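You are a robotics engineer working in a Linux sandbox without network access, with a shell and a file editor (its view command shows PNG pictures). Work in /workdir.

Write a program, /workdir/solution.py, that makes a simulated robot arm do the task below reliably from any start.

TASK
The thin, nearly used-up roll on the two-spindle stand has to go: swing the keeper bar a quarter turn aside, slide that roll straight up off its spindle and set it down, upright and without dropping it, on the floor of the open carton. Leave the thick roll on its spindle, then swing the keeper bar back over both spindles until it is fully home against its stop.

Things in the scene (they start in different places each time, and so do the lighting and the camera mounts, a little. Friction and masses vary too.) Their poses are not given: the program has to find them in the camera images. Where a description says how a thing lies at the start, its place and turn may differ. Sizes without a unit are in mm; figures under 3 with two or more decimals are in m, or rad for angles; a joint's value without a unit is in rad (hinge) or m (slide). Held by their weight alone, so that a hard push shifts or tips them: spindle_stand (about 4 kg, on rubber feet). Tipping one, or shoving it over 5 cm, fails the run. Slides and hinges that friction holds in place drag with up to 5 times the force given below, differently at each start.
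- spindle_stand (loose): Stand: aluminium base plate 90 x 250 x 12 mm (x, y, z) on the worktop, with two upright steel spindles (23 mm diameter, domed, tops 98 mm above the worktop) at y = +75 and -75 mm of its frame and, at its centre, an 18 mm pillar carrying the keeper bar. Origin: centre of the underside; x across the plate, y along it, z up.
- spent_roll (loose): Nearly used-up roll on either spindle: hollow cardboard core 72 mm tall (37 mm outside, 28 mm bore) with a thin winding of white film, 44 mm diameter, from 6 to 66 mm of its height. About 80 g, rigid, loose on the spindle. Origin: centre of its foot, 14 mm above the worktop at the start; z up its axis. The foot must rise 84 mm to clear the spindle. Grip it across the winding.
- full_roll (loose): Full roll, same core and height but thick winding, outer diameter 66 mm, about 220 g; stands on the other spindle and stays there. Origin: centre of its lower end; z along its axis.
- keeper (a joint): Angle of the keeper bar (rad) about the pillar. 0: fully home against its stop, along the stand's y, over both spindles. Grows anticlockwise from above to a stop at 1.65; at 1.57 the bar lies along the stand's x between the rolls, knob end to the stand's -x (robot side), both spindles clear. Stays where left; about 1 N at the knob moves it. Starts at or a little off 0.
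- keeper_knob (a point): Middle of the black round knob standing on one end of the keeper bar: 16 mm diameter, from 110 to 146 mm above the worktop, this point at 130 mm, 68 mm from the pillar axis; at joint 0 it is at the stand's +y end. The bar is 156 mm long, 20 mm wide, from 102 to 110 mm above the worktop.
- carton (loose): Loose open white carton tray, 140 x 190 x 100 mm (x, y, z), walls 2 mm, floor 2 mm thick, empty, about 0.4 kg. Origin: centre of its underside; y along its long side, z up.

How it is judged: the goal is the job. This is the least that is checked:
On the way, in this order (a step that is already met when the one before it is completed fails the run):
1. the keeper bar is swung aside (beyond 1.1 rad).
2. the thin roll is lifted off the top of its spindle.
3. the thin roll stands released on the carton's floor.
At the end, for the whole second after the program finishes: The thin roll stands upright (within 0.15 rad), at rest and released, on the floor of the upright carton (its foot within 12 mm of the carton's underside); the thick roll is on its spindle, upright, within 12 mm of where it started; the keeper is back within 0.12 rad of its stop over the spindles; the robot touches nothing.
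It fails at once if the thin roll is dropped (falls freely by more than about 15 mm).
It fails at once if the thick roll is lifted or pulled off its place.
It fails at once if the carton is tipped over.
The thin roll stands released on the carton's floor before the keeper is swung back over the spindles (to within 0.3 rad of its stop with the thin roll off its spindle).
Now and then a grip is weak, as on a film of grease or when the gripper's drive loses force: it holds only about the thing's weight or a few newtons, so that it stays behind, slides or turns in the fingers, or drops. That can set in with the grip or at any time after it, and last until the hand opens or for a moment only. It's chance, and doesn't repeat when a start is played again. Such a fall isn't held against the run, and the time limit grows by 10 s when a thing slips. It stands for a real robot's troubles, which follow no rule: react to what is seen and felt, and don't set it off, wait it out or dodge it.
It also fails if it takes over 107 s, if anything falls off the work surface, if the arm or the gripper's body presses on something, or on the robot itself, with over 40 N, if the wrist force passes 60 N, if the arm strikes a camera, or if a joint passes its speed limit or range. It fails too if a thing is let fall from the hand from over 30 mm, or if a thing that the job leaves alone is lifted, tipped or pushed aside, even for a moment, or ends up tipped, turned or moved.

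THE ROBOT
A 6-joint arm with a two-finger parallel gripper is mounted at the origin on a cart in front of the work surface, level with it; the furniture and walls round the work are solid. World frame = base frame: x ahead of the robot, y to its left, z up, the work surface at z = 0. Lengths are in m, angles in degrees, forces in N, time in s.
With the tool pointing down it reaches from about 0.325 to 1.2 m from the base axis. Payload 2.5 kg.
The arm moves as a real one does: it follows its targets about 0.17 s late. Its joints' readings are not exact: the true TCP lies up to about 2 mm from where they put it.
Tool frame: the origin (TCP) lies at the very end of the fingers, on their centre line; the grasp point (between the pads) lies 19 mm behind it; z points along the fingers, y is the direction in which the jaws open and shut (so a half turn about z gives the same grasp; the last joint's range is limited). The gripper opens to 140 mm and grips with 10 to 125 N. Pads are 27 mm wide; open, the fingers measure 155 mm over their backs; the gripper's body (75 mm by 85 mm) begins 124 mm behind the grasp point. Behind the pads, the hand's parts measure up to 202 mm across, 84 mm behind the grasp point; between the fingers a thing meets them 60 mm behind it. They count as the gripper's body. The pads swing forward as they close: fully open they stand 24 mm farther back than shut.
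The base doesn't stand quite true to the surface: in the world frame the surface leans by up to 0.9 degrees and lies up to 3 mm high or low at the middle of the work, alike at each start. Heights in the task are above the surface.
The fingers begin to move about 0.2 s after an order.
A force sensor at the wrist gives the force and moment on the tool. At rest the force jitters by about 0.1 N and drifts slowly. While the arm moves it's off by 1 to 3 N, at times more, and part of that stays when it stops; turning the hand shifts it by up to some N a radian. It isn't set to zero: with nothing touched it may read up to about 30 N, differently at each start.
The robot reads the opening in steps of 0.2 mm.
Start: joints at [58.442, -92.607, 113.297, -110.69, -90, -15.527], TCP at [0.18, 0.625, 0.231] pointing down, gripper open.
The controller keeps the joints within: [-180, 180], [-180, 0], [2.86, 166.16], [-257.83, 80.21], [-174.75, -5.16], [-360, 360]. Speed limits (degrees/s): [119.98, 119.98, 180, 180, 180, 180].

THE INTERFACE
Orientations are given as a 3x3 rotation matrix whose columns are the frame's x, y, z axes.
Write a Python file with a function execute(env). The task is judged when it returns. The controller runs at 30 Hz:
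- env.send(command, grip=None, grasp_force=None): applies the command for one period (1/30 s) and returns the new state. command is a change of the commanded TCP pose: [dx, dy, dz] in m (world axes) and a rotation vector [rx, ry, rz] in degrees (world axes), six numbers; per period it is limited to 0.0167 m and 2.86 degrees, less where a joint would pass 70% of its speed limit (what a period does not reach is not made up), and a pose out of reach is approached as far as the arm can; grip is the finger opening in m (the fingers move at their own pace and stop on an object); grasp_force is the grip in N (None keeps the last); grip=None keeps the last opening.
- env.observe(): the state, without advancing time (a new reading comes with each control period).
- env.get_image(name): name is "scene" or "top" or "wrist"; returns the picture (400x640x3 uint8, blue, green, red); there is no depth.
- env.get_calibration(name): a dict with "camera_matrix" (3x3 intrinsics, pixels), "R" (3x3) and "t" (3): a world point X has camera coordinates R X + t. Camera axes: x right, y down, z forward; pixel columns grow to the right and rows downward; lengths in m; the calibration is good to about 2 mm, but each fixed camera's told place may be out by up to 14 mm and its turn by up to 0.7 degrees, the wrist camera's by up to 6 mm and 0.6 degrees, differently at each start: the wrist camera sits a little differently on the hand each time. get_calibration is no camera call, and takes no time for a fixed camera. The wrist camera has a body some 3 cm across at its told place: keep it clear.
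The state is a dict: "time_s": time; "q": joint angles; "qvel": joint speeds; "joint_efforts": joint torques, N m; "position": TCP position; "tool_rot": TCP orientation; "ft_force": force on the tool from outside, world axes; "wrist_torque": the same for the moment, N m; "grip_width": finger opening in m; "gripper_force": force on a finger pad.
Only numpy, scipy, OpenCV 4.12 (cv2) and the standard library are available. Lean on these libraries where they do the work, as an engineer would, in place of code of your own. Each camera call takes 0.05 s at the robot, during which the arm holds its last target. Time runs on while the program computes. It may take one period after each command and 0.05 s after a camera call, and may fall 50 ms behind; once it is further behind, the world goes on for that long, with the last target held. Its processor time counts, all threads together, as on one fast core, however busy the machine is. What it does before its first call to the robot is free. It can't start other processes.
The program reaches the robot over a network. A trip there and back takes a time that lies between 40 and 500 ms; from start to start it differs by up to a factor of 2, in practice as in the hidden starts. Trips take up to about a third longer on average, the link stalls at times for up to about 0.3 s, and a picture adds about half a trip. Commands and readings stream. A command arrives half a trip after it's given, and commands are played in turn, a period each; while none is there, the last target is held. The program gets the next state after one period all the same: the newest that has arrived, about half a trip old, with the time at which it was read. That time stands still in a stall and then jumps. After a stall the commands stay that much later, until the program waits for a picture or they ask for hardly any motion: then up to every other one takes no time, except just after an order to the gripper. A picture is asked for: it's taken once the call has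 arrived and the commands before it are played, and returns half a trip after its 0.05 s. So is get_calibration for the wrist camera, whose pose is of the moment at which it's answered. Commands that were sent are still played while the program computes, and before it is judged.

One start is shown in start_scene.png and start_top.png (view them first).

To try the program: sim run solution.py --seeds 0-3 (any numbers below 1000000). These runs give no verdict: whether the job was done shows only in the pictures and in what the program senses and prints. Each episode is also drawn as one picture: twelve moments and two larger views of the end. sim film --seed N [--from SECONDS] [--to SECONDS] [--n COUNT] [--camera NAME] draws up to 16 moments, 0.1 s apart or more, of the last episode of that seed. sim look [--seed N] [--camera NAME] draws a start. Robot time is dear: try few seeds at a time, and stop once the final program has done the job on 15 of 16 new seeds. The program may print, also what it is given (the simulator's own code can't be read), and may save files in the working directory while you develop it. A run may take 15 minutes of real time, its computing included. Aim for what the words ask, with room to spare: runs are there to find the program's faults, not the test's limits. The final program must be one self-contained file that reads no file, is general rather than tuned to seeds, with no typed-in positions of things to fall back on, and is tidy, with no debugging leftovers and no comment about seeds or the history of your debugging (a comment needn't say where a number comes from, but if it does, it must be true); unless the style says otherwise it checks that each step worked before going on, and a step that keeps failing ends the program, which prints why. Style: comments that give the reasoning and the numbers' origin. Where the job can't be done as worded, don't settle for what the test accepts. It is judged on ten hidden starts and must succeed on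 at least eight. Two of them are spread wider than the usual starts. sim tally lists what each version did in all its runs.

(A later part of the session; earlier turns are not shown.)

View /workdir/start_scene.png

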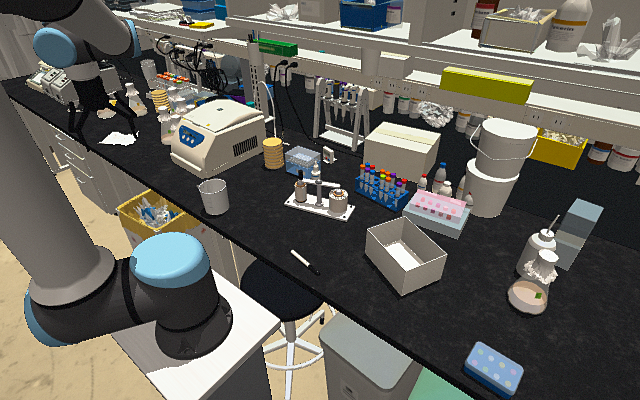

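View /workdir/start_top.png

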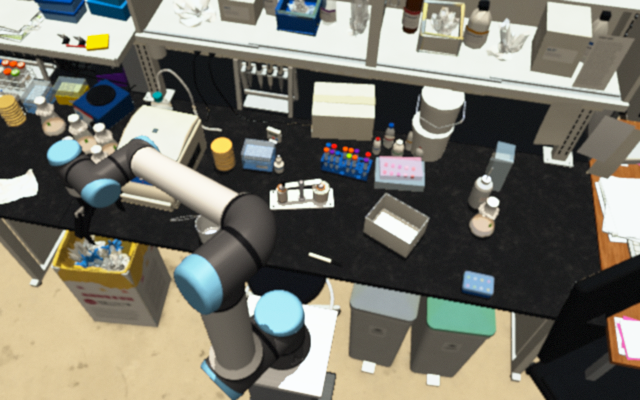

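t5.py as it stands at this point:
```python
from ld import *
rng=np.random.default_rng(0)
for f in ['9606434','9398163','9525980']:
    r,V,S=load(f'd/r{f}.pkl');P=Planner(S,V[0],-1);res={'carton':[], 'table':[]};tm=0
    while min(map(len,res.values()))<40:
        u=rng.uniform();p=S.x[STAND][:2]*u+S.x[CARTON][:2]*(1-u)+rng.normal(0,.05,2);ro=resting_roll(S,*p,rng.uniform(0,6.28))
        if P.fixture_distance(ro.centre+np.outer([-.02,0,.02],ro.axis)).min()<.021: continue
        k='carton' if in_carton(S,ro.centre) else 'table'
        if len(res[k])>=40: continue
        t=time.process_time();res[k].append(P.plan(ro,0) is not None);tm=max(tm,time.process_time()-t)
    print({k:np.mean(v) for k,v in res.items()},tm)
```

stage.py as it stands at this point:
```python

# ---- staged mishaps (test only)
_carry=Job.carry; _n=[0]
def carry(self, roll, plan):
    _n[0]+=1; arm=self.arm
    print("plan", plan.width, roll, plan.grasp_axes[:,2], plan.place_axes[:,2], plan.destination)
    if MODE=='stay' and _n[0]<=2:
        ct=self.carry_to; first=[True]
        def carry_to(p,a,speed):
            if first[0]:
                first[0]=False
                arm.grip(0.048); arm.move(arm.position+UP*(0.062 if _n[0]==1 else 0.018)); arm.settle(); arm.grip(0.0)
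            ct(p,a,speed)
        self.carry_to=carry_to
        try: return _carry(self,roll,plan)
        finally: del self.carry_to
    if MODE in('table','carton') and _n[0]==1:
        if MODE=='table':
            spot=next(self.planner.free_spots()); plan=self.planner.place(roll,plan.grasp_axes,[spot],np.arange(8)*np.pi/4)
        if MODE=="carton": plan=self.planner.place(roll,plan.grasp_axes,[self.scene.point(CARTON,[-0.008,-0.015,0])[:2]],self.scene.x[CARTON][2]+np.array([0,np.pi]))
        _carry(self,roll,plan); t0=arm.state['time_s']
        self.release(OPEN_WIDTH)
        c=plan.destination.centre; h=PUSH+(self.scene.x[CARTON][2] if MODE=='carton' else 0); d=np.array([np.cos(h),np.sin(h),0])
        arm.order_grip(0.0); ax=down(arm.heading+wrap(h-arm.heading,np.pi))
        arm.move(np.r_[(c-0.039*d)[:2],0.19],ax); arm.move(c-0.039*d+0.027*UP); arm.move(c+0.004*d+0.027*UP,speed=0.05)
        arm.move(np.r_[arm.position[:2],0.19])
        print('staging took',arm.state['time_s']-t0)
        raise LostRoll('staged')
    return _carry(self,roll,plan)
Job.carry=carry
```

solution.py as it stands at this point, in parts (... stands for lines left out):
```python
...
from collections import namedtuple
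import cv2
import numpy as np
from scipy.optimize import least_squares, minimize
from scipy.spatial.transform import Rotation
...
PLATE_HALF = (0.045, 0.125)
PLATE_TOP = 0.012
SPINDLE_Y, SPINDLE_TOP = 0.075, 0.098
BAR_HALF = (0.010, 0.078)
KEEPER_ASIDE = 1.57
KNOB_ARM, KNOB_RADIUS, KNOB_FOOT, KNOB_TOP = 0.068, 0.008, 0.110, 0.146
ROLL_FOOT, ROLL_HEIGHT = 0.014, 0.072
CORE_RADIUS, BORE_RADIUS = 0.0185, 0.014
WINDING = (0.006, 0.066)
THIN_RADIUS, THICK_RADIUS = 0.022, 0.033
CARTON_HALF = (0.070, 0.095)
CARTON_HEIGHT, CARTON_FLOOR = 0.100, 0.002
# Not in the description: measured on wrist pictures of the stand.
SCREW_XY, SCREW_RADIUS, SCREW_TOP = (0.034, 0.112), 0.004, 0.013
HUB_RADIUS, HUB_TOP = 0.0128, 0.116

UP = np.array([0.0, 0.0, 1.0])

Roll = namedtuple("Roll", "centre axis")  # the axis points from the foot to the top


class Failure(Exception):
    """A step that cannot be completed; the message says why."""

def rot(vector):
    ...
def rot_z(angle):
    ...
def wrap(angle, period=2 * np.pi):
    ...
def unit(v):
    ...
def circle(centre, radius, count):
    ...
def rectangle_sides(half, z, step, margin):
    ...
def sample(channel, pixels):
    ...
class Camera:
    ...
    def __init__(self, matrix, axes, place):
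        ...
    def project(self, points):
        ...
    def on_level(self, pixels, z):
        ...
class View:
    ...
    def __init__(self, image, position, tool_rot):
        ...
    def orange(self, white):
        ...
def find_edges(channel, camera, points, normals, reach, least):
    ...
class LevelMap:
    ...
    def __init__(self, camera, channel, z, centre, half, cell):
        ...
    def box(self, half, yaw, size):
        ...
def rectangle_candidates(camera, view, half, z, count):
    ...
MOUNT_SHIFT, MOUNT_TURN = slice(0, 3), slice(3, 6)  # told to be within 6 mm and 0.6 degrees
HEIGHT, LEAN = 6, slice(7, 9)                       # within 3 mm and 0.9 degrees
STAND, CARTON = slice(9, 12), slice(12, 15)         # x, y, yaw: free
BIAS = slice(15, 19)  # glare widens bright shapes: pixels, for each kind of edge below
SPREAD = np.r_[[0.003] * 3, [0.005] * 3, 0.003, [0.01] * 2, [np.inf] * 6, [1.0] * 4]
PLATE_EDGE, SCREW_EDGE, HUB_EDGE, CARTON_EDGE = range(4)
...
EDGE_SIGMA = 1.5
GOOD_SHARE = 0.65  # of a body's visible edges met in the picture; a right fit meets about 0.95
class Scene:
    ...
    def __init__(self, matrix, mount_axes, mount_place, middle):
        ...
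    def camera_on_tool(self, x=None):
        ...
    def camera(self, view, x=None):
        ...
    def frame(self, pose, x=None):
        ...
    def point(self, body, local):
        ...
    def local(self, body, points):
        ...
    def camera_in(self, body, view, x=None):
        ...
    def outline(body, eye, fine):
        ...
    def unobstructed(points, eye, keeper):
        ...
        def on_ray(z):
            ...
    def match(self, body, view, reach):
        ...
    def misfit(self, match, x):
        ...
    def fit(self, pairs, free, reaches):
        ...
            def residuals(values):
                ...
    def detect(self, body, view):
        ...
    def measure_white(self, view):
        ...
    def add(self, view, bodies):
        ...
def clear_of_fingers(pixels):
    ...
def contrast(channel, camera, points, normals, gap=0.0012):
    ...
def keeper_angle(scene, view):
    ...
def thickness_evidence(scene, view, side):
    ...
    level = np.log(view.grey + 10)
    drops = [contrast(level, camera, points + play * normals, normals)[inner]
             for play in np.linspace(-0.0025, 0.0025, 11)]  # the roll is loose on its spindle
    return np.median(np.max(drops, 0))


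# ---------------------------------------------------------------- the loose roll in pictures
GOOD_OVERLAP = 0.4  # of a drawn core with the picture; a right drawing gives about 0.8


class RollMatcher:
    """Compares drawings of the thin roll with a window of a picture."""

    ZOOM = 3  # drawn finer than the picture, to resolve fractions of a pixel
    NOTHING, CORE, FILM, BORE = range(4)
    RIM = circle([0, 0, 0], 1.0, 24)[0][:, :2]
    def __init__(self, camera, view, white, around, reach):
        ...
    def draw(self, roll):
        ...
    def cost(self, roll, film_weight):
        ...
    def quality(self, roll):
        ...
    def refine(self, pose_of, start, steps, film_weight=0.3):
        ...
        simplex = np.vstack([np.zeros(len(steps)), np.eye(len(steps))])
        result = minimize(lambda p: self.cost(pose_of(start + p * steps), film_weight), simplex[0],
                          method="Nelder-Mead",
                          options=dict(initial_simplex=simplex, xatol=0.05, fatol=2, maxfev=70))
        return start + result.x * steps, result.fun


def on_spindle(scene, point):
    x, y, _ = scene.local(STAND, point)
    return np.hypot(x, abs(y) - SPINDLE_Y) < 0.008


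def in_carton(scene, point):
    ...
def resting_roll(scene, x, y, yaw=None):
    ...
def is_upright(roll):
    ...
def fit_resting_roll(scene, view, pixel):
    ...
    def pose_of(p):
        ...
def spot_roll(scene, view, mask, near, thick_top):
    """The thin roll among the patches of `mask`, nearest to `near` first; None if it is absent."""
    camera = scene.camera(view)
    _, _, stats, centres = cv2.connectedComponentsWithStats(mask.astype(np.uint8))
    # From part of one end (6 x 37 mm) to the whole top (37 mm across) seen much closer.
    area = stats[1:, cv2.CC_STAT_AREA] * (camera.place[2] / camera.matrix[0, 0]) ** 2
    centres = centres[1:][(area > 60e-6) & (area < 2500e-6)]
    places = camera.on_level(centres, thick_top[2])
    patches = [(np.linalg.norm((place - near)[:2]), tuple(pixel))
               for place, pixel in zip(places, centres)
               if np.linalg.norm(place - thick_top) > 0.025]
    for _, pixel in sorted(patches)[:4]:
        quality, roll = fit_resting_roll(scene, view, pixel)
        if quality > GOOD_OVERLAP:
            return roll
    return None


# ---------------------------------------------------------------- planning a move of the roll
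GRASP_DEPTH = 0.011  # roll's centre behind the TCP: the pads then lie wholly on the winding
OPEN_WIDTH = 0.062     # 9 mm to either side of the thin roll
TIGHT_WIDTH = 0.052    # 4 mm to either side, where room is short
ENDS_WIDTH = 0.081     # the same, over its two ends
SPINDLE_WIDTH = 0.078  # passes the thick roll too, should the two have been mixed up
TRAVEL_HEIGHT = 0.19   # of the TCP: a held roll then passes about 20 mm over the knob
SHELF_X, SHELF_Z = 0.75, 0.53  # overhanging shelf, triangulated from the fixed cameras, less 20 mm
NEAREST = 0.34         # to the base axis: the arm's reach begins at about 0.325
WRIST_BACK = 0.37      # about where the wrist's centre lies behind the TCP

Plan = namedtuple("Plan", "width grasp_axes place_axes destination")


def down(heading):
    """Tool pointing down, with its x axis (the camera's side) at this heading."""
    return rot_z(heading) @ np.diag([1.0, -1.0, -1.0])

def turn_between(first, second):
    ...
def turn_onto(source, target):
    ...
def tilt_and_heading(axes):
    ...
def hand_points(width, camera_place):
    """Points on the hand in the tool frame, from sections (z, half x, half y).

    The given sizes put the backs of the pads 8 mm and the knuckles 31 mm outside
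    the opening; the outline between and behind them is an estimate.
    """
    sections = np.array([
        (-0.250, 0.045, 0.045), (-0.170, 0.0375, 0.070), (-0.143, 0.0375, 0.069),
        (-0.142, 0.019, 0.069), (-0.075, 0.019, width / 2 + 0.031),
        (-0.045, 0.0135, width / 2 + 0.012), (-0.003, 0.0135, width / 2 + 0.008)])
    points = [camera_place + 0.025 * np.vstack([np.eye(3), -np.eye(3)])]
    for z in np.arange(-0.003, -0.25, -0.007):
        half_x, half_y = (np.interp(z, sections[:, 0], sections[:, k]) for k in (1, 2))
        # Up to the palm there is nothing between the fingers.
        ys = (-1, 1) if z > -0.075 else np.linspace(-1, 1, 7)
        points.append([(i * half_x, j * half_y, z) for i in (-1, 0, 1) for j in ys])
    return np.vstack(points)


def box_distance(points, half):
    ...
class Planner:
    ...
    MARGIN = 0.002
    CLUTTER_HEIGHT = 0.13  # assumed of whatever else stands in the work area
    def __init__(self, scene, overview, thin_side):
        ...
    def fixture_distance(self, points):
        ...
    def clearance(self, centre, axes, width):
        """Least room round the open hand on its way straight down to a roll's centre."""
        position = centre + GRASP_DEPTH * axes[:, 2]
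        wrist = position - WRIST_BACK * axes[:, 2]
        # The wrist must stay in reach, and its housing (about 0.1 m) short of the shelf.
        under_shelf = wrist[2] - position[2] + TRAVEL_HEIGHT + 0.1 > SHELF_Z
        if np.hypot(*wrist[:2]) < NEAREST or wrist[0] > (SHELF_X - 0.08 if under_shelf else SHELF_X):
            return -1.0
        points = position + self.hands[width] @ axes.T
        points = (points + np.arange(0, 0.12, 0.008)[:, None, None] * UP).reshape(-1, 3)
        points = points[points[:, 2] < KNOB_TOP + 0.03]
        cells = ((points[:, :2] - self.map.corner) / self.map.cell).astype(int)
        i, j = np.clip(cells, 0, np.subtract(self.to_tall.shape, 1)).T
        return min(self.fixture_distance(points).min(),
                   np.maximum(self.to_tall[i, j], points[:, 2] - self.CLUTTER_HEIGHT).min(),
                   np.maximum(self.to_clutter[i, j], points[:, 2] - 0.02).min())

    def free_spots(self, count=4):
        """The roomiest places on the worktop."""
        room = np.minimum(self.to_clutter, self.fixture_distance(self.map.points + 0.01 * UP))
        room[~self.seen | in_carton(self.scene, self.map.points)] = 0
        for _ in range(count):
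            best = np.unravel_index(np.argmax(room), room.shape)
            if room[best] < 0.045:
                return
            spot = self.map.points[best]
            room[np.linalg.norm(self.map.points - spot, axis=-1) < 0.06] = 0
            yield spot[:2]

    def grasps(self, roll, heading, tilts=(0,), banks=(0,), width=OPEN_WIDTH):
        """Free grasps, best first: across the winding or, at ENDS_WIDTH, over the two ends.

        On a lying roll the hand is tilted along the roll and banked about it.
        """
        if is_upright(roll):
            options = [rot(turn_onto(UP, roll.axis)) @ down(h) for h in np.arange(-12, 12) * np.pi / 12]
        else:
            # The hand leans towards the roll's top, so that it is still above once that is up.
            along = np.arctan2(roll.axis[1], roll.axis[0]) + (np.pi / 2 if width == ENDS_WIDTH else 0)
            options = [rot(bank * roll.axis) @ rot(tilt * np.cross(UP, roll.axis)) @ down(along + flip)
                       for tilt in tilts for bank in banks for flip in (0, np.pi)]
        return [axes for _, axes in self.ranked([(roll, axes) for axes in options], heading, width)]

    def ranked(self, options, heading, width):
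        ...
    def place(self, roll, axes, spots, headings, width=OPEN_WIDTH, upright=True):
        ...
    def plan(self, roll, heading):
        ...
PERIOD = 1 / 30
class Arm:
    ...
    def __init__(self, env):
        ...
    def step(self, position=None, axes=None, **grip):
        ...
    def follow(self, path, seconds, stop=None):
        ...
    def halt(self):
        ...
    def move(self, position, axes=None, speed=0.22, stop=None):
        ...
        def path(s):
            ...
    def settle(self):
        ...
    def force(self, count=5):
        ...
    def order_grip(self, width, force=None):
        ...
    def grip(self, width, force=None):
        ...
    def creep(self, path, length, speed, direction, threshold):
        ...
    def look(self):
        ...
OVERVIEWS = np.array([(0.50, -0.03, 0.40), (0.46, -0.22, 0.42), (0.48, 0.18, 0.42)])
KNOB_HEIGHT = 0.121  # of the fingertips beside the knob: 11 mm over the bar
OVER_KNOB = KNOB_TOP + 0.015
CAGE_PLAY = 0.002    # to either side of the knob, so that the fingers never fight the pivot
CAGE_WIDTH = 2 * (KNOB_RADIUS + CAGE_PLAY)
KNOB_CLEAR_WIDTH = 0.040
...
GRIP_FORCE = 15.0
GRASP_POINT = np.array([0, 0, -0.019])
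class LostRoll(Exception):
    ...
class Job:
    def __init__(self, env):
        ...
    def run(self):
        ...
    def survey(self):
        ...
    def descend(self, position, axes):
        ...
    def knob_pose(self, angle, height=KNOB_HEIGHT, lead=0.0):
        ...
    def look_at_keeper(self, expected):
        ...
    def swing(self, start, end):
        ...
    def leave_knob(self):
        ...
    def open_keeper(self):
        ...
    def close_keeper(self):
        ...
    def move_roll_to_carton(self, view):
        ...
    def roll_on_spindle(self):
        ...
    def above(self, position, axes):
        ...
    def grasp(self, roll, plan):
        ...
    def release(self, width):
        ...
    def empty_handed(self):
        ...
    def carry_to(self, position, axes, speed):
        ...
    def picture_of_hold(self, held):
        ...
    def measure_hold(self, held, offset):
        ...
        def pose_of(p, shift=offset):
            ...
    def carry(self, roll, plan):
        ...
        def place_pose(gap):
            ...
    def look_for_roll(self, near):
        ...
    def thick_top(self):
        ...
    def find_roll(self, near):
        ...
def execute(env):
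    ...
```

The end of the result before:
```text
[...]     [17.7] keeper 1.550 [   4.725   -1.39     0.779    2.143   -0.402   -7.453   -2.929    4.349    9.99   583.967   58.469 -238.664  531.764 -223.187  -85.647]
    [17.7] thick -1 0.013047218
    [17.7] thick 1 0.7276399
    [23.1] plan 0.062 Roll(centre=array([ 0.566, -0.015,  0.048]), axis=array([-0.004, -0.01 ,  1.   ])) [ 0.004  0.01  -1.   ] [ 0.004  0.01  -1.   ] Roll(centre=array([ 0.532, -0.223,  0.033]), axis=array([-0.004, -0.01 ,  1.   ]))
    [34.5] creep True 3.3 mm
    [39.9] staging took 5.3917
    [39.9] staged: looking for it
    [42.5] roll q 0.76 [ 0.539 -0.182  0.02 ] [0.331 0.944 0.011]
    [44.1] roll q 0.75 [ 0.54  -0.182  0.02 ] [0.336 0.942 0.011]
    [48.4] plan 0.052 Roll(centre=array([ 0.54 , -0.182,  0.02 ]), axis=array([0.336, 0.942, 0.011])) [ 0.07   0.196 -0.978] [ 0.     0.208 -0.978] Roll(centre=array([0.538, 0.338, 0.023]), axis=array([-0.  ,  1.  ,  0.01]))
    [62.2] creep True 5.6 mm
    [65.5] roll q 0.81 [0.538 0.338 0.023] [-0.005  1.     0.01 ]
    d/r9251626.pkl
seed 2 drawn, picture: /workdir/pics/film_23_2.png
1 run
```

```bash
cd /workdir; python3 - <<'E'
def rep(s,a,b):
    assert s.count(a)==1,a
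    return s.replace(a,b)
s=open('part2.py').read()
s=rep(s,"NEAREST = ","SIDE_Y, SIDE_Z = 0.46, 0.34    # tall equipment flanks the work area: a lower wrist stays inside\nNEAREST = ")
s=rep(s,'''        # The wrist must stay in reach, and its housing (about 0.1 m) short of the shelf.
        under_shelf = wrist[2] - position[2] + TRAVEL_HEIGHT + 0.1 > SHELF_Z
        if np.hypot(*wrist[:2]) < NEAREST or wrist[0] > (SHELF_X - 0.08 if under_shelf else SHELF_X):
            return -1.0
''','''        # The wrist must stay in reach, with its housing clear of the shelf and the equipment.
        shelf_high = wrist[2] - position[2] + TRAVEL_HEIGHT + 0.1 > SHELF_Z
        if (np.hypot(*wrist[:2]) < NEAREST or wrist[0] > SHELF_X - (0.06 if shelf_high else 0)
                or (wrist[2] < SIDE_Z and abs(wrist[1]) > SIDE_Y)):
            return -1.0
''')
s=rep(s,"    return np.vstack(points)\n","    points += [circle([0, 0, z], 0.055, 12)[0] for z in np.arange(-0.25, -WRIST_BACK, -0.02)]\n    return np.vstack(points)\n")
s=rep(s,'"""Points on the hand in','"""Points on the hand and wrist in')
a=s.index("    def free_spots");b=s.index("    def grasps")
s=s[:a]+'''    def free_spots(self):
        """Up to eight roomy places on the worktop, those near the carton first."""
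        points = self.map.points
        room = np.minimum(self.to_clutter, self.fixture_distance(points + 0.01 * UP))
        way = np.linalg.norm(points[..., :2] - self.scene.x[CARTON][:2], axis=-1)
        merit = np.minimum(room, 0.09) - 0.1 * way
        merit[(room < 0.05) | ~self.seen | in_carton(self.scene, points)] = -np.inf
        for _ in range(8):
            if merit.max() == -np.inf:
                return
            spot = points[np.unravel_index(np.argmax(merit), merit.shape)]
            merit[np.linalg.norm(points - spot, axis=-1) < 0.05] = -np.inf
            yield spot[:2]

'''+s[b:]
open('part2.py','w').write(s)
E
cat part1.py part2.py part3.py > solution.py; OMP_NUM_THREADS=1 python3 t5.py
(cat solution.py harness.py; echo "MODE='carton';PUSH=1.1"; cat stage.py) > dev.py; sim run dev.py --seeds 2 | cut -c1-260
(cat solution.py harness.py; echo "MODE='table';PUSH=-2.2"; cat stage.py | sed "s/^        print('staging/        arm.move(self.above(roll.centre,ax)[0]+[0.03,0.1,0]);arm.settle()\n&/") > dev.py; sim run dev.py --seeds 5 | cut -c1-260
```

```text
{'carton': np.float64(0.9), 'table': np.float64(0.975)} 0.3550984509999999
{'carton': np.float64(0.7), 'table': np.float64(0.95)} 0.2592616750000012
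{'carton': np.float64(0.85), 'table': np.float64(1.0)} 0.2932473729999998
seed 2: ran (100.33 s, 1.54 s of it while the program computed)
  peaks (forces smoothed over 0.04 s; joint_speed as a share of its limit): {'wrist_N': 24.34, 'joint_speed': 0.56}
  printed:
    [9.4] keeper 0.075 [   2.713   -2.557    0.588    0.715    2.843    0.154   -2.89     3.51     8.384  584.785   58.788 -246.513  529.889 -222.79   -93.403]
    [17.6] keeper 1.550 [   4.804   -1.438    0.86     2.033   -0.535   -7.516   -2.869    4.006    9.81   583.947   58.403 -238.705  531.768 -223.156  -85.74 ]
    [17.6] thick -1 0.01277256
    [17.6] thick 1 0.7143159
    [23.0] plan 0.062 Roll(centre=array([ 0.566, -0.015,  0.048]), axis=array([-0.004, -0.01 ,  1.   ])) [ 0.004  0.01  -1.   ] [ 0.004  0.01  -1.   ] Roll(centre=array([ 0.532, -0.223,  0.033]), axis=array([-0.004, -0.01 ,  1.   ]))
    [34.5] creep True 3.3 mm
    [39.9] staging took 5.408299999999997
    [39.9] staged: looking for it
    [42.4] roll q 0.76 [ 0.539 -0.182  0.02 ] [0.333 0.943 0.011]
    [43.8] roll q 0.75 [ 0.54  -0.182  0.02 ] [0.338 0.941 0.011]
    [48.1] plan 0.052 Roll(centre=array([ 0.54 , -0.182,  0.02 ]), axis=array([0.338, 0.941, 0.011])) [ 0.07   0.196 -0.978] [ 0.     0.208 -0.978] Roll(centre=array([ 0.374, -0.174,  0.017]), axis=array([-0.  ,  1.  ,  0.01]))
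    [59.8] creep True 4.1 mm
    [63.3] roll q 0.78 [ 0.375 -0.175  0.017] [-0.005 -1.    -0.01 ]
    [68.6] plan 0.062 Roll(centre=array([ 0.375, -0.175,  0.017]), axis=array([0.005, 1.   , 0.01 ])) [-0.004 -0.819 -0.574] [ 0.567 -0.04  -0.823] Roll(centre=array([ 0.568, -0.226,  0.033]), axis=array([-0.004, -0.01 ,  1.   ]))
    [80.5] creep True 1.3 mm
    [84.4] roll q 0.89 [ 0.569 -0.225  0.033] [-0.004 -0.01   1.   ]
    [86.7] keeper 1.545 [   4.938   -1.181    0.407    2.485   -0.694   -8.776   -2.935    3.607   11.188  583.887   58.566 -237.02   531.948 -223.321  -83.909]
    [96.3] creep True 2.7 mm
    [98.8] keeper -0.010 [   4.82    -1.031    0.259    2.781   -0.348   -8.816   -3.054    4.756   12.315  583.962   58.614 -237.334  532.057 -223.346  -84.014]
    [98.8] done: the thin roll stands in the carton and the keeper is home
    d/r9251824.pkl
seed 2 drawn, picture: /workdir/pics/film_24_2.png
1 run
seed 5: stopped at 44.13 s: the force at the wrist passed 60 N (44.13 s, 0.79 s of it while the program computed)
  peaks (forces smoothed over 0.04 s; joint_speed as a share of its limit): {'wrist_N': 70.54, 'joint_speed': 0.68}
  printed:
    [8.6] keeper 0.115 [  -3.166   -2.696   -0.619   -2.018   -1.668   -4.235   -2.626    3.607    7.417  545.592  240.741 -125.912  477.025 -239.551 -319.06 ]
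    [15.9] keeper 1.570 [  -3.656   -2.083   -1.368   -1.908   -0.995   -6.06    -2.867    3.132    6.655  545.095  241.123 -124.589  477.006 -240.45  -317.568]
    [15.9] thick -1 0.5940957
    [15.9] thick 1 0.0
    [20.9] plan 0.062 Roll(centre=array([0.554, 0.315, 0.05 ]), axis=array([-0.003, -0.007,  1.   ])) [ 0.003  0.007 -1.   ] [ 0.003  0.007 -1.   ] Roll(centre=array([ 0.477, -0.24 ,  0.034]), axis=array([-0.003, -0.007,  1.   ]))
    [32.8] creep True 4.1 mm
    [41.4] staging took 8.541599999999995
    [41.4] staged: looking for it
    [43.5] roll q 0.08 [0.819 0.275 0.036] [-0.003 -0.007  1.   ]
    [43.5] roll q 0.46 [0.474 0.769 0.024] [-0.125  0.992  0.006]
    d/r9401861.pkl
seed 5 drawn, picture: /workdir/pics/film_25_5.png
1 run
```

```bash
cd /workdir; python3 - <<'E'
def rep(s,a,b):
    assert s.count(a)==1,a
    return s.replace(a,b)
s=open('part2.py').read()
a=s.index("SHELF_X, SHELF_Z =");b=s.index("Plan = namedtuple")
lim=s[a:b];s=s[:a]+"\n"+s[b:]
s=rep(s,'''               if np.linalg.norm(place - thick_top) > 0.025]''','''               if np.linalg.norm(place - thick_top) > 0.025 and in_work_area(place)]''')
s=rep(s,"def on_spindle(",'''def in_work_area(point):
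    """Where the hand may go; the bench has orange things of its own outside it."""
    return point[0] < SHELF_X - 0.03 and abs(point[1]) < SIDE_Y + 0.06 and np.hypot(*point[:2]) > NEAREST


def on_spindle(''')
s=rep(s,"GOOD_OVERLAP = 0.4 ","GOOD_OVERLAP = 0.5 ")
open('part2.py','w').write(s)
s=open('part1.py').read()
s=rep(s,"UP = np.array([0.0, 0.0, 1.0])\n",'''# Limits of the room to work in.
SHELF_X, SHELF_Z = 0.75, 0.53  # an overhanging shelf, triangulated from the fixed cameras, less 20 mm
SIDE_Y, SIDE_Z = 0.46, 0.34    # tall equipment stands to both sides: a lower wrist keeps between
NEAREST = 0.34                 # to the base axis: the arm's reach begins at about 0.325

UP = np.array([0.0, 0.0, 1.0])
''')
open('part1.py','w').write(s)
s=open('part2.py').read()
s=rep(s,"passes about 20 mm over the knob\n","passes about 20 mm over the knob\nWRIST_BACK = 0.37      # about where the wrist's centre lies behind the TCP\n")
open('part2.py','w').write(s)
E
cat part1.py part2.py part3.py > solution.py
(cat solution.py harness.py; echo "MODE='table';PUSH=-2.2"; cat stage.py | sed "s/^        print('staging/        arm.move(self.above(roll.centre,ax)[0]+[0.03,0.05,0]);arm.settle()\n&/") > dev.py; sim run dev.py --seeds 5 | cut -c1-260
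```

```text
seed 5: ran (105.22 s, 1.62 s of it while the program computed)
  peaks (forces smoothed over 0.04 s; joint_speed as a share of its limit): {'wrist_N': 10.7, 'joint_speed': 0.68}
  printed:
    [8.6] keeper 0.115 [  -3.274   -2.713   -0.62    -1.951   -1.486   -4.211   -2.553    4.1      7.524  545.603  240.758 -125.95   477.037 -239.443 -319.222]
    [16.0] keeper 1.570 [  -3.708   -2.057   -1.396   -1.821   -0.97    -6.079   -2.781    3.036    6.742  545.058  241.115 -124.704  476.963 -240.39  -317.681]
    [16.0] thick -1 0.58922625
    [16.0] thick 1 4.7683716e-07
    [20.9] plan 0.062 Roll(centre=array([0.554, 0.315, 0.05 ]), axis=array([-0.003, -0.007,  1.   ])) [ 0.003  0.007 -1.   ] [ 0.003  0.007 -1.   ] Roll(centre=array([ 0.477, -0.24 ,  0.034]), axis=array([-0.003, -0.007,  1.   ]))
    [32.8] creep True 4.0 mm
    [41.2] staging took 8.3416
    [41.2] staged: looking for it
    [46.8] roll q 0.78 [ 0.605 -0.359  0.017] [-0.317 -0.948 -0.007]
    [49.2] roll q 0.71 [ 0.602 -0.36   0.017] [-0.32  -0.947 -0.007]
    [54.4] plan 0.062 Roll(centre=array([ 0.602, -0.36 ,  0.017]), axis=array([-0.32 , -0.947, -0.007])) [ 0.  0. -1.] [ 0.  0. -1.] Roll(centre=array([ 0.538, -0.066,  0.019]), axis=array([-0.707,  0.707,  0.003]))
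    [66.4] creep True 3.8 mm
    [69.3] roll q 0.79 [ 0.538 -0.066  0.019] [-0.706  0.709  0.003]
    [74.4] plan 0.062 Roll(centre=array([ 0.538, -0.066,  0.019]), axis=array([-0.706,  0.709,  0.003])) [ 0.578 -0.58  -0.574] [-0.54   0.184 -0.821] Roll(centre=array([ 0.443, -0.229,  0.034]), axis=array([-0.003, -0.007,  1.   ]))
    [86.1] creep True 3.9 mm
    [89.7] roll q 0.85 [ 0.444 -0.23   0.034] [-0.003 -0.007  1.   ]
    [92.6] keeper 1.570 [  -3.738   -2.165   -1.753   -2.188   -0.861   -6.422   -2.7      2.644    6.876  545.012  241.127 -123.777  476.997 -240.586 -317.399]
    [101.5] creep True 2.7 mm
    [103.8] keeper 0.000 [  -3.941   -2.124   -2.007   -1.87    -0.158   -6.831   -2.701    3.5      7.724  545.116  241.251 -123.387  477.203 -240.559 -317.247]
    [103.8] done: the thin roll stands in the carton and the keeper is home
    d/r9402026.pkl
seed 5 drawn, picture: /workdir/pics/film_26_5.png
1 run
```

```bash
cd /workdir; python3 -m pyflakes solution.py 2>&1 | head; awk 'length>105{print FILENAME":"NR": "length}' solution.py; wc -l solution.py; sed -n '/^# -* motion/,$p' solution.py
```

```text
solution.py:220: 107
solution.py:224: 111
solution.py:619: 108
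solution.py:700: 109
solution.py:1099: 109
1170 solution.py
# ---------------------------------------------------------------- motion
PERIOD = 1 / 30


class Arm:
    """Streams commands and keeps account of the commanded pose."""

    def __init__(self, env):
        self.env = env
        self.state = env.observe()
        self.position, self.axes = self.state["position"].copy(), self.state["tool_rot"].copy()
        self.heading = tilt_and_heading(self.axes)[1]  # not wrapped: it follows the last joint

    def step(self, position=None, axes=None, **grip):
        position = self.position if position is None else position
        axes = self.axes if axes is None else axes
        command = np.r_[position - self.position, np.degrees(turn_between(self.axes, axes))]
        self.position, self.axes = np.array(position, float), axes
        self.heading += wrap(tilt_and_heading(axes)[1] - self.heading)
        self.state = self.env.send(command, **grip)

    def follow(self, path, seconds, stop=None):
        """Run path(0..1) -> (position, axes) with a soft start and end; False if stopped."""
        count = max(round(seconds / PERIOD), 6)
        for share in (1 - np.cos(np.linspace(0, np.pi, count + 1)[1:])) / 2:
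            self.step(*path(share))
            if stop and stop():
                self.halt()
                return False
        return True

    def halt(self):
        """The target runs ahead of the arm: take it back to where the arm was last read."""
        start, back = self.position, self.state["position"] - self.position
        count = int(np.linalg.norm(back) / 0.008) + 1
        for k in range(1, count + 1):
            self.step(start + back * k / count)

    def move(self, position, axes=None, speed=0.22, stop=None):
        """Move in a straight line. Speeds are means; the peaks stay inside the controller's limits."""
        start, start_heading = self.position, self.heading
        start_tilt = tilt_and_heading(self.axes)[0]
        tilt, heading = tilt_and_heading(self.axes if axes is None else axes)
        swing = wrap(heading - start_heading)
        if abs(swing) > 0.5 and abs(start_heading + swing) > 4.0:
            swing -= np.copysign(2 * np.pi, swing)  # the long way, to spare the last joint's range
        distance = np.linalg.norm(position - start)
        turn = np.hypot(swing, 1.4 * np.linalg.norm(tilt - start_tilt))
        seconds = max(distance / speed, turn / 0.8, 2.0 * np.sqrt(distance))

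        def path(s):
            return (start + s * (position - start),
                    rot(start_tilt + s * (tilt - start_tilt)) @ down(start_heading + s * swing))

        return self.follow(path, seconds, stop)

    def settle(self):
        """Wait until the arm is at rest on its target."""
        for attempt in range(2):
            still = 0
            while still < 30:
                time = self.state["time_s"]
                self.step()
                if max(abs(self.state["qvel"])) > 0.6:
                    still = 0
                    continue
                # The allowance is for the arm's give: it yields about 1 mm to 25 N.
                if (np.linalg.norm(self.state["position"] - self.position) < 0.0012
                        and np.linalg.norm(turn_between(self.state["tool_rot"], self.axes)) < 0.005):
                    return
                still += self.state["time_s"] > time
            # The controller does not make up motion it had to limit: make it up here.
            if attempt == 0:
                target = self.position, self.axes
                self.position, self.axes = self.state["position"].copy(), self.state["tool_rot"].copy()
                self.move(*target, speed=0.08)
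        raise Failure("the arm does not reach its target")

    def force(self, count=5):
        readings = []
        for _ in range(count):
            self.step()
            readings.append(self.state["ft_force"])
        return np.mean(readings, 0)

    def order_grip(self, width, force=None):
        self.step(grip=width, grasp_force=force)

    def grip(self, width, force=None):
        """Order an opening, wait until the fingers reach it or stop on something, and return it."""
        before = self.state["grip_width"]
        self.order_grip(width, force)
        widths = []
        for _ in range(75):
            time = self.state["time_s"]
            self.step()
            if self.state["time_s"] > time:
                widths.append(self.state["grip_width"])
            now = self.state["grip_width"]
            if abs(now - width) < 0.001 or (
                    abs(now - before) > 0.002 and len(widths) > 4 and np.ptp(widths[-4:]) < 0.0003):
                break
        return self.state["grip_width"]

    def creep(self, path, length, speed, direction, threshold):
        """Advance along path(0..length) until the force along `direction` rises by `threshold`.

        Readings lag the commands by a third of a second or more and contact is
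        stiff (12 to 25 N/mm measured), hence the low speeds; on contact the
        target goes straight back to where it was felt. Returns whether it was.
        """
        self.settle()
        rest = self.force()
        for distance in np.r_[np.arange(0, length, speed * PERIOD), [length] * 15]:
            self.step(*path(distance))
            if (self.state["ft_force"] - rest) @ direction > threshold:
                self.halt()
                return True
        return False

    def look(self):
        self.settle()
        image = self.env.get_image("wrist")
        self.state = self.env.observe()
        return View(image, self.state["position"], self.state["tool_rot"])


# ---------------------------------------------------------------- the job
# From here the wrist camera sees the whole free part of the bench; the others are in reserve.
OVERVIEWS = np.array([(0.50, -0.03, 0.40), (0.46, -0.22, 0.42), (0.48, 0.18, 0.42)])
KNOB_HEIGHT = 0.121  # of the fingertips beside the knob: 11 mm over the bar
OVER_KNOB = KNOB_TOP + 0.015
CAGE_PLAY = 0.002    # to either side of the knob, so that the fingers never fight the pivot
CAGE_WIDTH = 2 * (KNOB_RADIUS + CAGE_PLAY)
KNOB_CLEAR_WIDTH = 0.040
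# Some 20 times the roll's weight, yet in a jam the roll slides before the wrist is overloaded.
GRIP_FORCE = 15.0
GRASP_POINT = np.array([0, 0, -0.019])


class LostRoll(Exception):
    """The roll is not, or no longer, in the hand."""


class Job:
    def __init__(self, env):
        self.arm = Arm(env)
        # The camera's told pose, kept relative to the tool; the arm is still at rest.
        told = env.get_calibration("wrist")
        to_tool = self.arm.axes.T
        self.scene = Scene(told["camera_matrix"], to_tool @ told["R"].T,
                           to_tool @ (-told["R"].T @ told["t"] - self.arm.position), OVERVIEWS[0])
        self.overview = self.planner = None

    def run(self):
        self.survey()
        view = self.open_keeper()
        self.move_roll_to_carton(view)
        self.close_keeper()

    def survey(self):
        arm, scene = self.arm, self.scene
        for position in OVERVIEWS:
            arm.move(position, down(0), speed=0.27)
            view = arm.look()
            if (all(scene.detect(body, view) > GOOD_SHARE for body in (STAND, CARTON))
                    and scene.add(view, [STAND, CARTON])):
                break
        else:
            raise Failure("the stand and the carton were not found")
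        self.overview = view
        scene.measure_white(view)
        # A second picture from over the carton, tilted towards the stand, settles the heights.
        # The tilt is sideways: leaning outwards would put the wrist under the shelf.
        axes = rot([np.copysign(0.35, scene.x[STAND][1] - scene.x[CARTON][1]), 0, 0]) @ down(0)
        arm.move(np.r_[scene.x[CARTON][:2], 0.47] - axes @ scene.mount_place, axes)
        view = arm.look()
        if not (scene.add(view, [CARTON, STAND]) or scene.add(view, [CARTON])):
            raise Failure("the carton is not where the first picture put it")

    def descend(self, position, axes):
        """Go down with the fingers round a thing; if they land on something, back off: False."""
        arm = self.arm
        arm.settle()
        start, rest = arm.position, arm.force(2)
        if not arm.move(position, axes, speed=0.11, stop=lambda: (arm.state["ft_force"] - rest)[2] > 8):
            arm.move(start)
            return False
        arm.settle()
        return True

    # ------------------------------------------------------------ keeper
    def knob_pose(self, angle, height=KNOB_HEIGHT, lead=0.0):
        """Hand at the knob, jaws along its path and camera over the pillar; `lead` is anticlockwise."""
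        axes, origin = self.scene.frame(self.scene.x[STAND])
        return origin + axes @ rot_z(angle) @ [-lead, KNOB_ARM, height], axes @ down(angle - np.pi / 2)

    def look_at_keeper(self, expected):
        """Look from over the knob, refine the stand's pose and measure the keeper's angle."""
        for height in (TRAVEL_HEIGHT, TRAVEL_HEIGHT + 0.04):
            self.arm.move(*self.knob_pose(expected, height))
            view = self.arm.look()
            view.keeper = expected
            if self.scene.add(view, [STAND]):
                view.keeper = keeper_angle(self.scene, view)
                return view
        raise Failure("the stand is not where it was")

    def swing(self, start, end):
        """Cage the knob and push it from one angle to another; False if something is in the way."""
        arm = self.arm
        arm.move(*self.knob_pose(start, OVER_KNOB))
        arm.grip(KNOB_CLEAR_WIDTH)
        if not self.descend(*self.knob_pose(start)):
            print("the fingers met something beside the knob")
            return False
        arm.grip(CAGE_WIDTH)
        lead, rest = np.copysign(CAGE_PLAY, end - start), arm.force(3)
        # The keeper drags with 5 N at most, and the sensor may be 3 N or more off while moving.
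        return arm.follow(lambda s: self.knob_pose(start + s * (end - start), lead=lead * min(1, 5 * s)),
                          0.6 + 1.3 * abs(end - start),
                          stop=lambda: np.linalg.norm(arm.state["ft_force"] - rest) > 12)

    def leave_knob(self):
        self.arm.grip(KNOB_CLEAR_WIDTH)
        self.arm.move(self.arm.position + (OVER_KNOB - KNOB_HEIGHT) * UP)

    def open_keeper(self):
        """Swing the keeper aside; return the picture that confirms it."""
        self.arm.order_grip(KNOB_CLEAR_WIDTH, GRIP_FORCE)
        view = self.look_at_keeper(0.0)
        for _ in range(3):
            self.swing(view.keeper, KEEPER_ASIDE)
            self.arm.settle()
            self.leave_knob()
            view = self.look_at_keeper(KEEPER_ASIDE)
            if view.keeper > KEEPER_ASIDE - 0.1:
                return view
        raise Failure("the keeper does not swing aside")

    def close_keeper(self):
        arm = self.arm
        arm.order_grip(KNOB_CLEAR_WIDTH)
        view = self.look_at_keeper(KEEPER_ASIDE)
        for _ in range(3):
            # Some 12 N at the knob would tip the stand (40 N x 40 mm / 130 mm), so the swing
            # ends 2 mm short of the stop and the rest is felt for.
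            short = 0.002 / KNOB_ARM
            back = -self.scene.frame(self.scene.x[STAND])[0][:, 0]
            felt = self.swing(max(view.keeper, short + 0.05), short) and arm.creep(
                lambda d: self.knob_pose(short - d / KNOB_ARM, lead=-CAGE_PLAY), 0.007, 0.001, back, 1.5)
            self.leave_knob()
            view = self.look_at_keeper(0.0)
            if view.keeper < (0.05 if felt else 0.02):
                return
        raise Failure("the keeper does not go home")

    # ------------------------------------------------------------ roll
    def move_roll_to_carton(self, view):
        scene = self.scene
        thin_side = min((-1, 1), key=lambda side: thickness_evidence(scene, view, side))
        self.planner = planner = Planner(scene, self.overview, thin_side)
        roll = self.roll_on_spindle()
        for _ in range(7):
            plan = planner.plan(roll, self.arm.heading)
            if plan is None and not is_upright(roll):
                roll = Roll(roll.centre, -roll.axis)  # its two ends look alike
                plan = planner.plan(roll, self.arm.heading)
            if plan is None:
                raise Failure("there is no room for the hand where the thin roll lies")
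            try:
                width = self.grasp(roll, plan)
                if width > THIN_RADIUS + THICK_RADIUS and on_spindle(scene, roll.centre):
                    print("that is the thick roll: taking the other one")
                    self.release(SPINDLE_WIDTH)
                    planner.thin_side *= -1
                    roll = self.roll_on_spindle()
                    continue
                self.carry(roll, plan)
                foot = plan.destination.centre - ROLL_HEIGHT / 2 * plan.destination.axis
                expected = plan.destination.centre
            except LostRoll as why:
                print(f"{why}: looking for it")
                foot = expected = self.arm.state["position"]
            self.release(plan.width)
            roll = self.find_roll(expected)
            if is_upright(roll) and in_carton(scene, roll.centre):
                return
            # A roll comes down foot first, so its foot is most likely the end nearer that place.
            if not is_upright(roll) and (roll.centre - foot) @ roll.axis < 0:
                roll = Roll(roll.centre, -roll.axis)
        raise Failure("the thin roll could not be stood in the carton")

    def roll_on_spindle(self):
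        axes, origin = self.scene.frame(self.scene.x[STAND])
        local = [0, self.planner.thin_side * SPINDLE_Y, ROLL_FOOT + ROLL_HEIGHT / 2]
        return Roll(origin + axes @ local, axes[:, 2])

    def above(self, position, axes):
        """The point at travelling height over a position, along the worktop's normal."""
        normal = self.scene.frame(self.scene.x[STAND])[0][:, 2]
        return position + normal * (TRAVEL_HEIGHT - position[2]), axes

    def grasp(self, roll, plan):
        """Close the fingers on the roll and return their opening."""
        arm, axes = self.arm, plan.grasp_axes
        position = roll.centre + GRASP_DEPTH * axes[:, 2]
        width = SPINDLE_WIDTH if on_spindle(self.scene, roll.centre) else plan.width
        arm.order_grip(width)
        arm.move(*self.above(position, axes))
        arm.grip(width)
        if not self.descend(position, axes):
            raise LostRoll("the fingers met something on the way to the roll")
        return arm.grip(0.0)

    def release(self, width):
        if self.arm.grip(width) < width - 0.005:
            raise Failure("the fingers do not open")
        self.arm.move(*self.above(self.arm.position, self.arm.axes), speed=0.15)

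    def empty_handed(self):
        """The fingers have closed past the core's 37 mm."""
        return self.arm.state["grip_width"] < 0.032

    def carry_to(self, position, axes, speed):
        if not self.arm.move(position, axes, speed, stop=self.empty_handed):
            raise LostRoll("the roll left the fingers")

    def picture_of_hold(self, held):
        view = self.arm.look()
        if self.empty_handed():
            raise LostRoll("the roll is not in the fingers")
        return RollMatcher(self.scene.camera_on_tool(), view, self.scene.white, held.centre, 0.075)

    def measure_hold(self, held, offset):
        """The roll's pose in the tool frame, from a picture in which it seems shifted by `offset`.

        Between flat pads it can only slide, which it does downwards, and turn
        about the line joining them.
        """
        matcher = self.picture_of_hold(held)
        downward = -self.arm.axes[2] * [1, 0, 1]

        def pose_of(p, shift=offset):
            turn = rot([0, p[1], 0])
            centre = GRASP_POINT + turn @ (held.centre + p[0] * downward - GRASP_POINT)
            return Roll(centre + shift, turn @ held.axis)

        starts = [np.array([slide, turn])
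                  for slide in np.arange(-0.01, 0.041, 0.005) for turn in (0, -0.4, 0.4)]
        start = min(starts, key=lambda p: matcher.cost(pose_of(p), 0))
        found, _ = matcher.refine(pose_of, start, np.array([0.004, 0.1]), film_weight=0)
        if matcher.quality(pose_of(found)) < GOOD_OVERLAP or (abs(found[0]) < 0.004 and abs(found[1]) < 0.1):
            return held
        print(f"the roll slid {1000 * found[0]:.0f} mm and turned {found[1]:.2f} rad in the fingers")
        return pose_of(found, shift=0)

    def carry(self, roll, plan):
        """Lift the grasped roll, take it to its destination and lower it until it touches."""
        arm, axes = self.arm, plan.grasp_axes
        held = Roll(np.array([0, 0, -GRASP_DEPTH]), axes.T @ roll.axis)
        # While the roll still rests on its support, note how a sound hold looks.
        offset, _ = self.picture_of_hold(held).refine(
            lambda p: Roll(held.centre + p, held.axis), np.zeros(3), np.full(3, 0.002), film_weight=0)
        self.carry_to(*self.above(arm.position, axes), speed=0.08)
        held = self.measure_hold(held, offset)
        sag = max(held.centre[2] + GRASP_DEPTH, 0) * UP  # a roll that hangs lower is carried higher

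        def place_pose(gap):
            level = rot(turn_onto(plan.place_axes @ held.axis, plan.destination.axis)) @ plan.place_axes
            return plan.destination.centre + gap * UP - level @ held.centre, level

        if sag.any():
            self.carry_to(arm.position + sag, axes, speed=0.08)
        position, axes = self.above(*place_pose(0))
        self.carry_to(position + sag, axes, speed=0.2)
        held = self.measure_hold(held, offset)
        self.carry_to(*place_pose(0.012), speed=0.11)
        held = self.measure_hold(held, offset)
        # Pictures place the floor to about 2 mm; the rest is felt for.
        self.carry_to(*place_pose(0.004), speed=0.03)
        if not arm.creep(lambda d: place_pose(0.004 - d), 0.012, 0.002, UP, 1.5):
            # A weak grip lets the floor push the roll up the pads without any force to feel.
            if self.measure_hold(held, offset).centre[2] > held.centre[2] - 0.003:
                raise Failure("the floor was neither felt nor seen to stop the roll")

    def look_for_roll(self, near):
        """Look straight down at a place; the thin roll if it is in the picture, else None."""
        arm, scene = self.arm, self.scene
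        axes = down(arm.heading)
        position = np.r_[near[:2] - (axes @ scene.mount_place)[:2], TRAVEL_HEIGHT]
        position[:2] *= max(1, (NEAREST + 0.02) / np.hypot(*position[:2]))
        arm.move(position, axes)
        view = arm.look()
        return spot_roll(scene, view, view.orange(scene.white) > 0.5, near, self.thick_top())

    def thick_top(self):
        return self.scene.point(STAND, [0, -self.planner.thin_side * SPINDLE_Y, ROLL_FOOT + ROLL_HEIGHT])

    def find_roll(self, near):
        arm, scene = self.arm, self.scene
        for _ in range(3):
            roll = self.look_for_roll(near)
            if roll and np.linalg.norm((roll.centre - near)[:2]) < 0.05:
                return roll
            if roll is None:
                # Repeat the first picture: any new orange in it belongs to the roll.
                arm.order_grip(0.14)
                arm.move(self.overview.position, self.overview.tool_rot)
                view = arm.look()
                old = cv2.dilate(self.overview.orange(scene.white), np.ones((5, 5), np.uint8)) > 0.3
                new = (view.orange(scene.white) > 0.5) & ~old
                roll = spot_roll(scene, view, new, near, self.thick_top())
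            # Failing that, it may be hidden behind the carton's walls.
            near = roll.centre if roll else scene.point(CARTON, np.zeros(3))
        raise Failure("the thin roll is nowhere to be seen")


def execute(env):
    try:
        Job(env).run()
        print("done: the thin roll stands in the carton and the keeper is home")
    except Failure as why:
        print(f"stopped: {why}")
```

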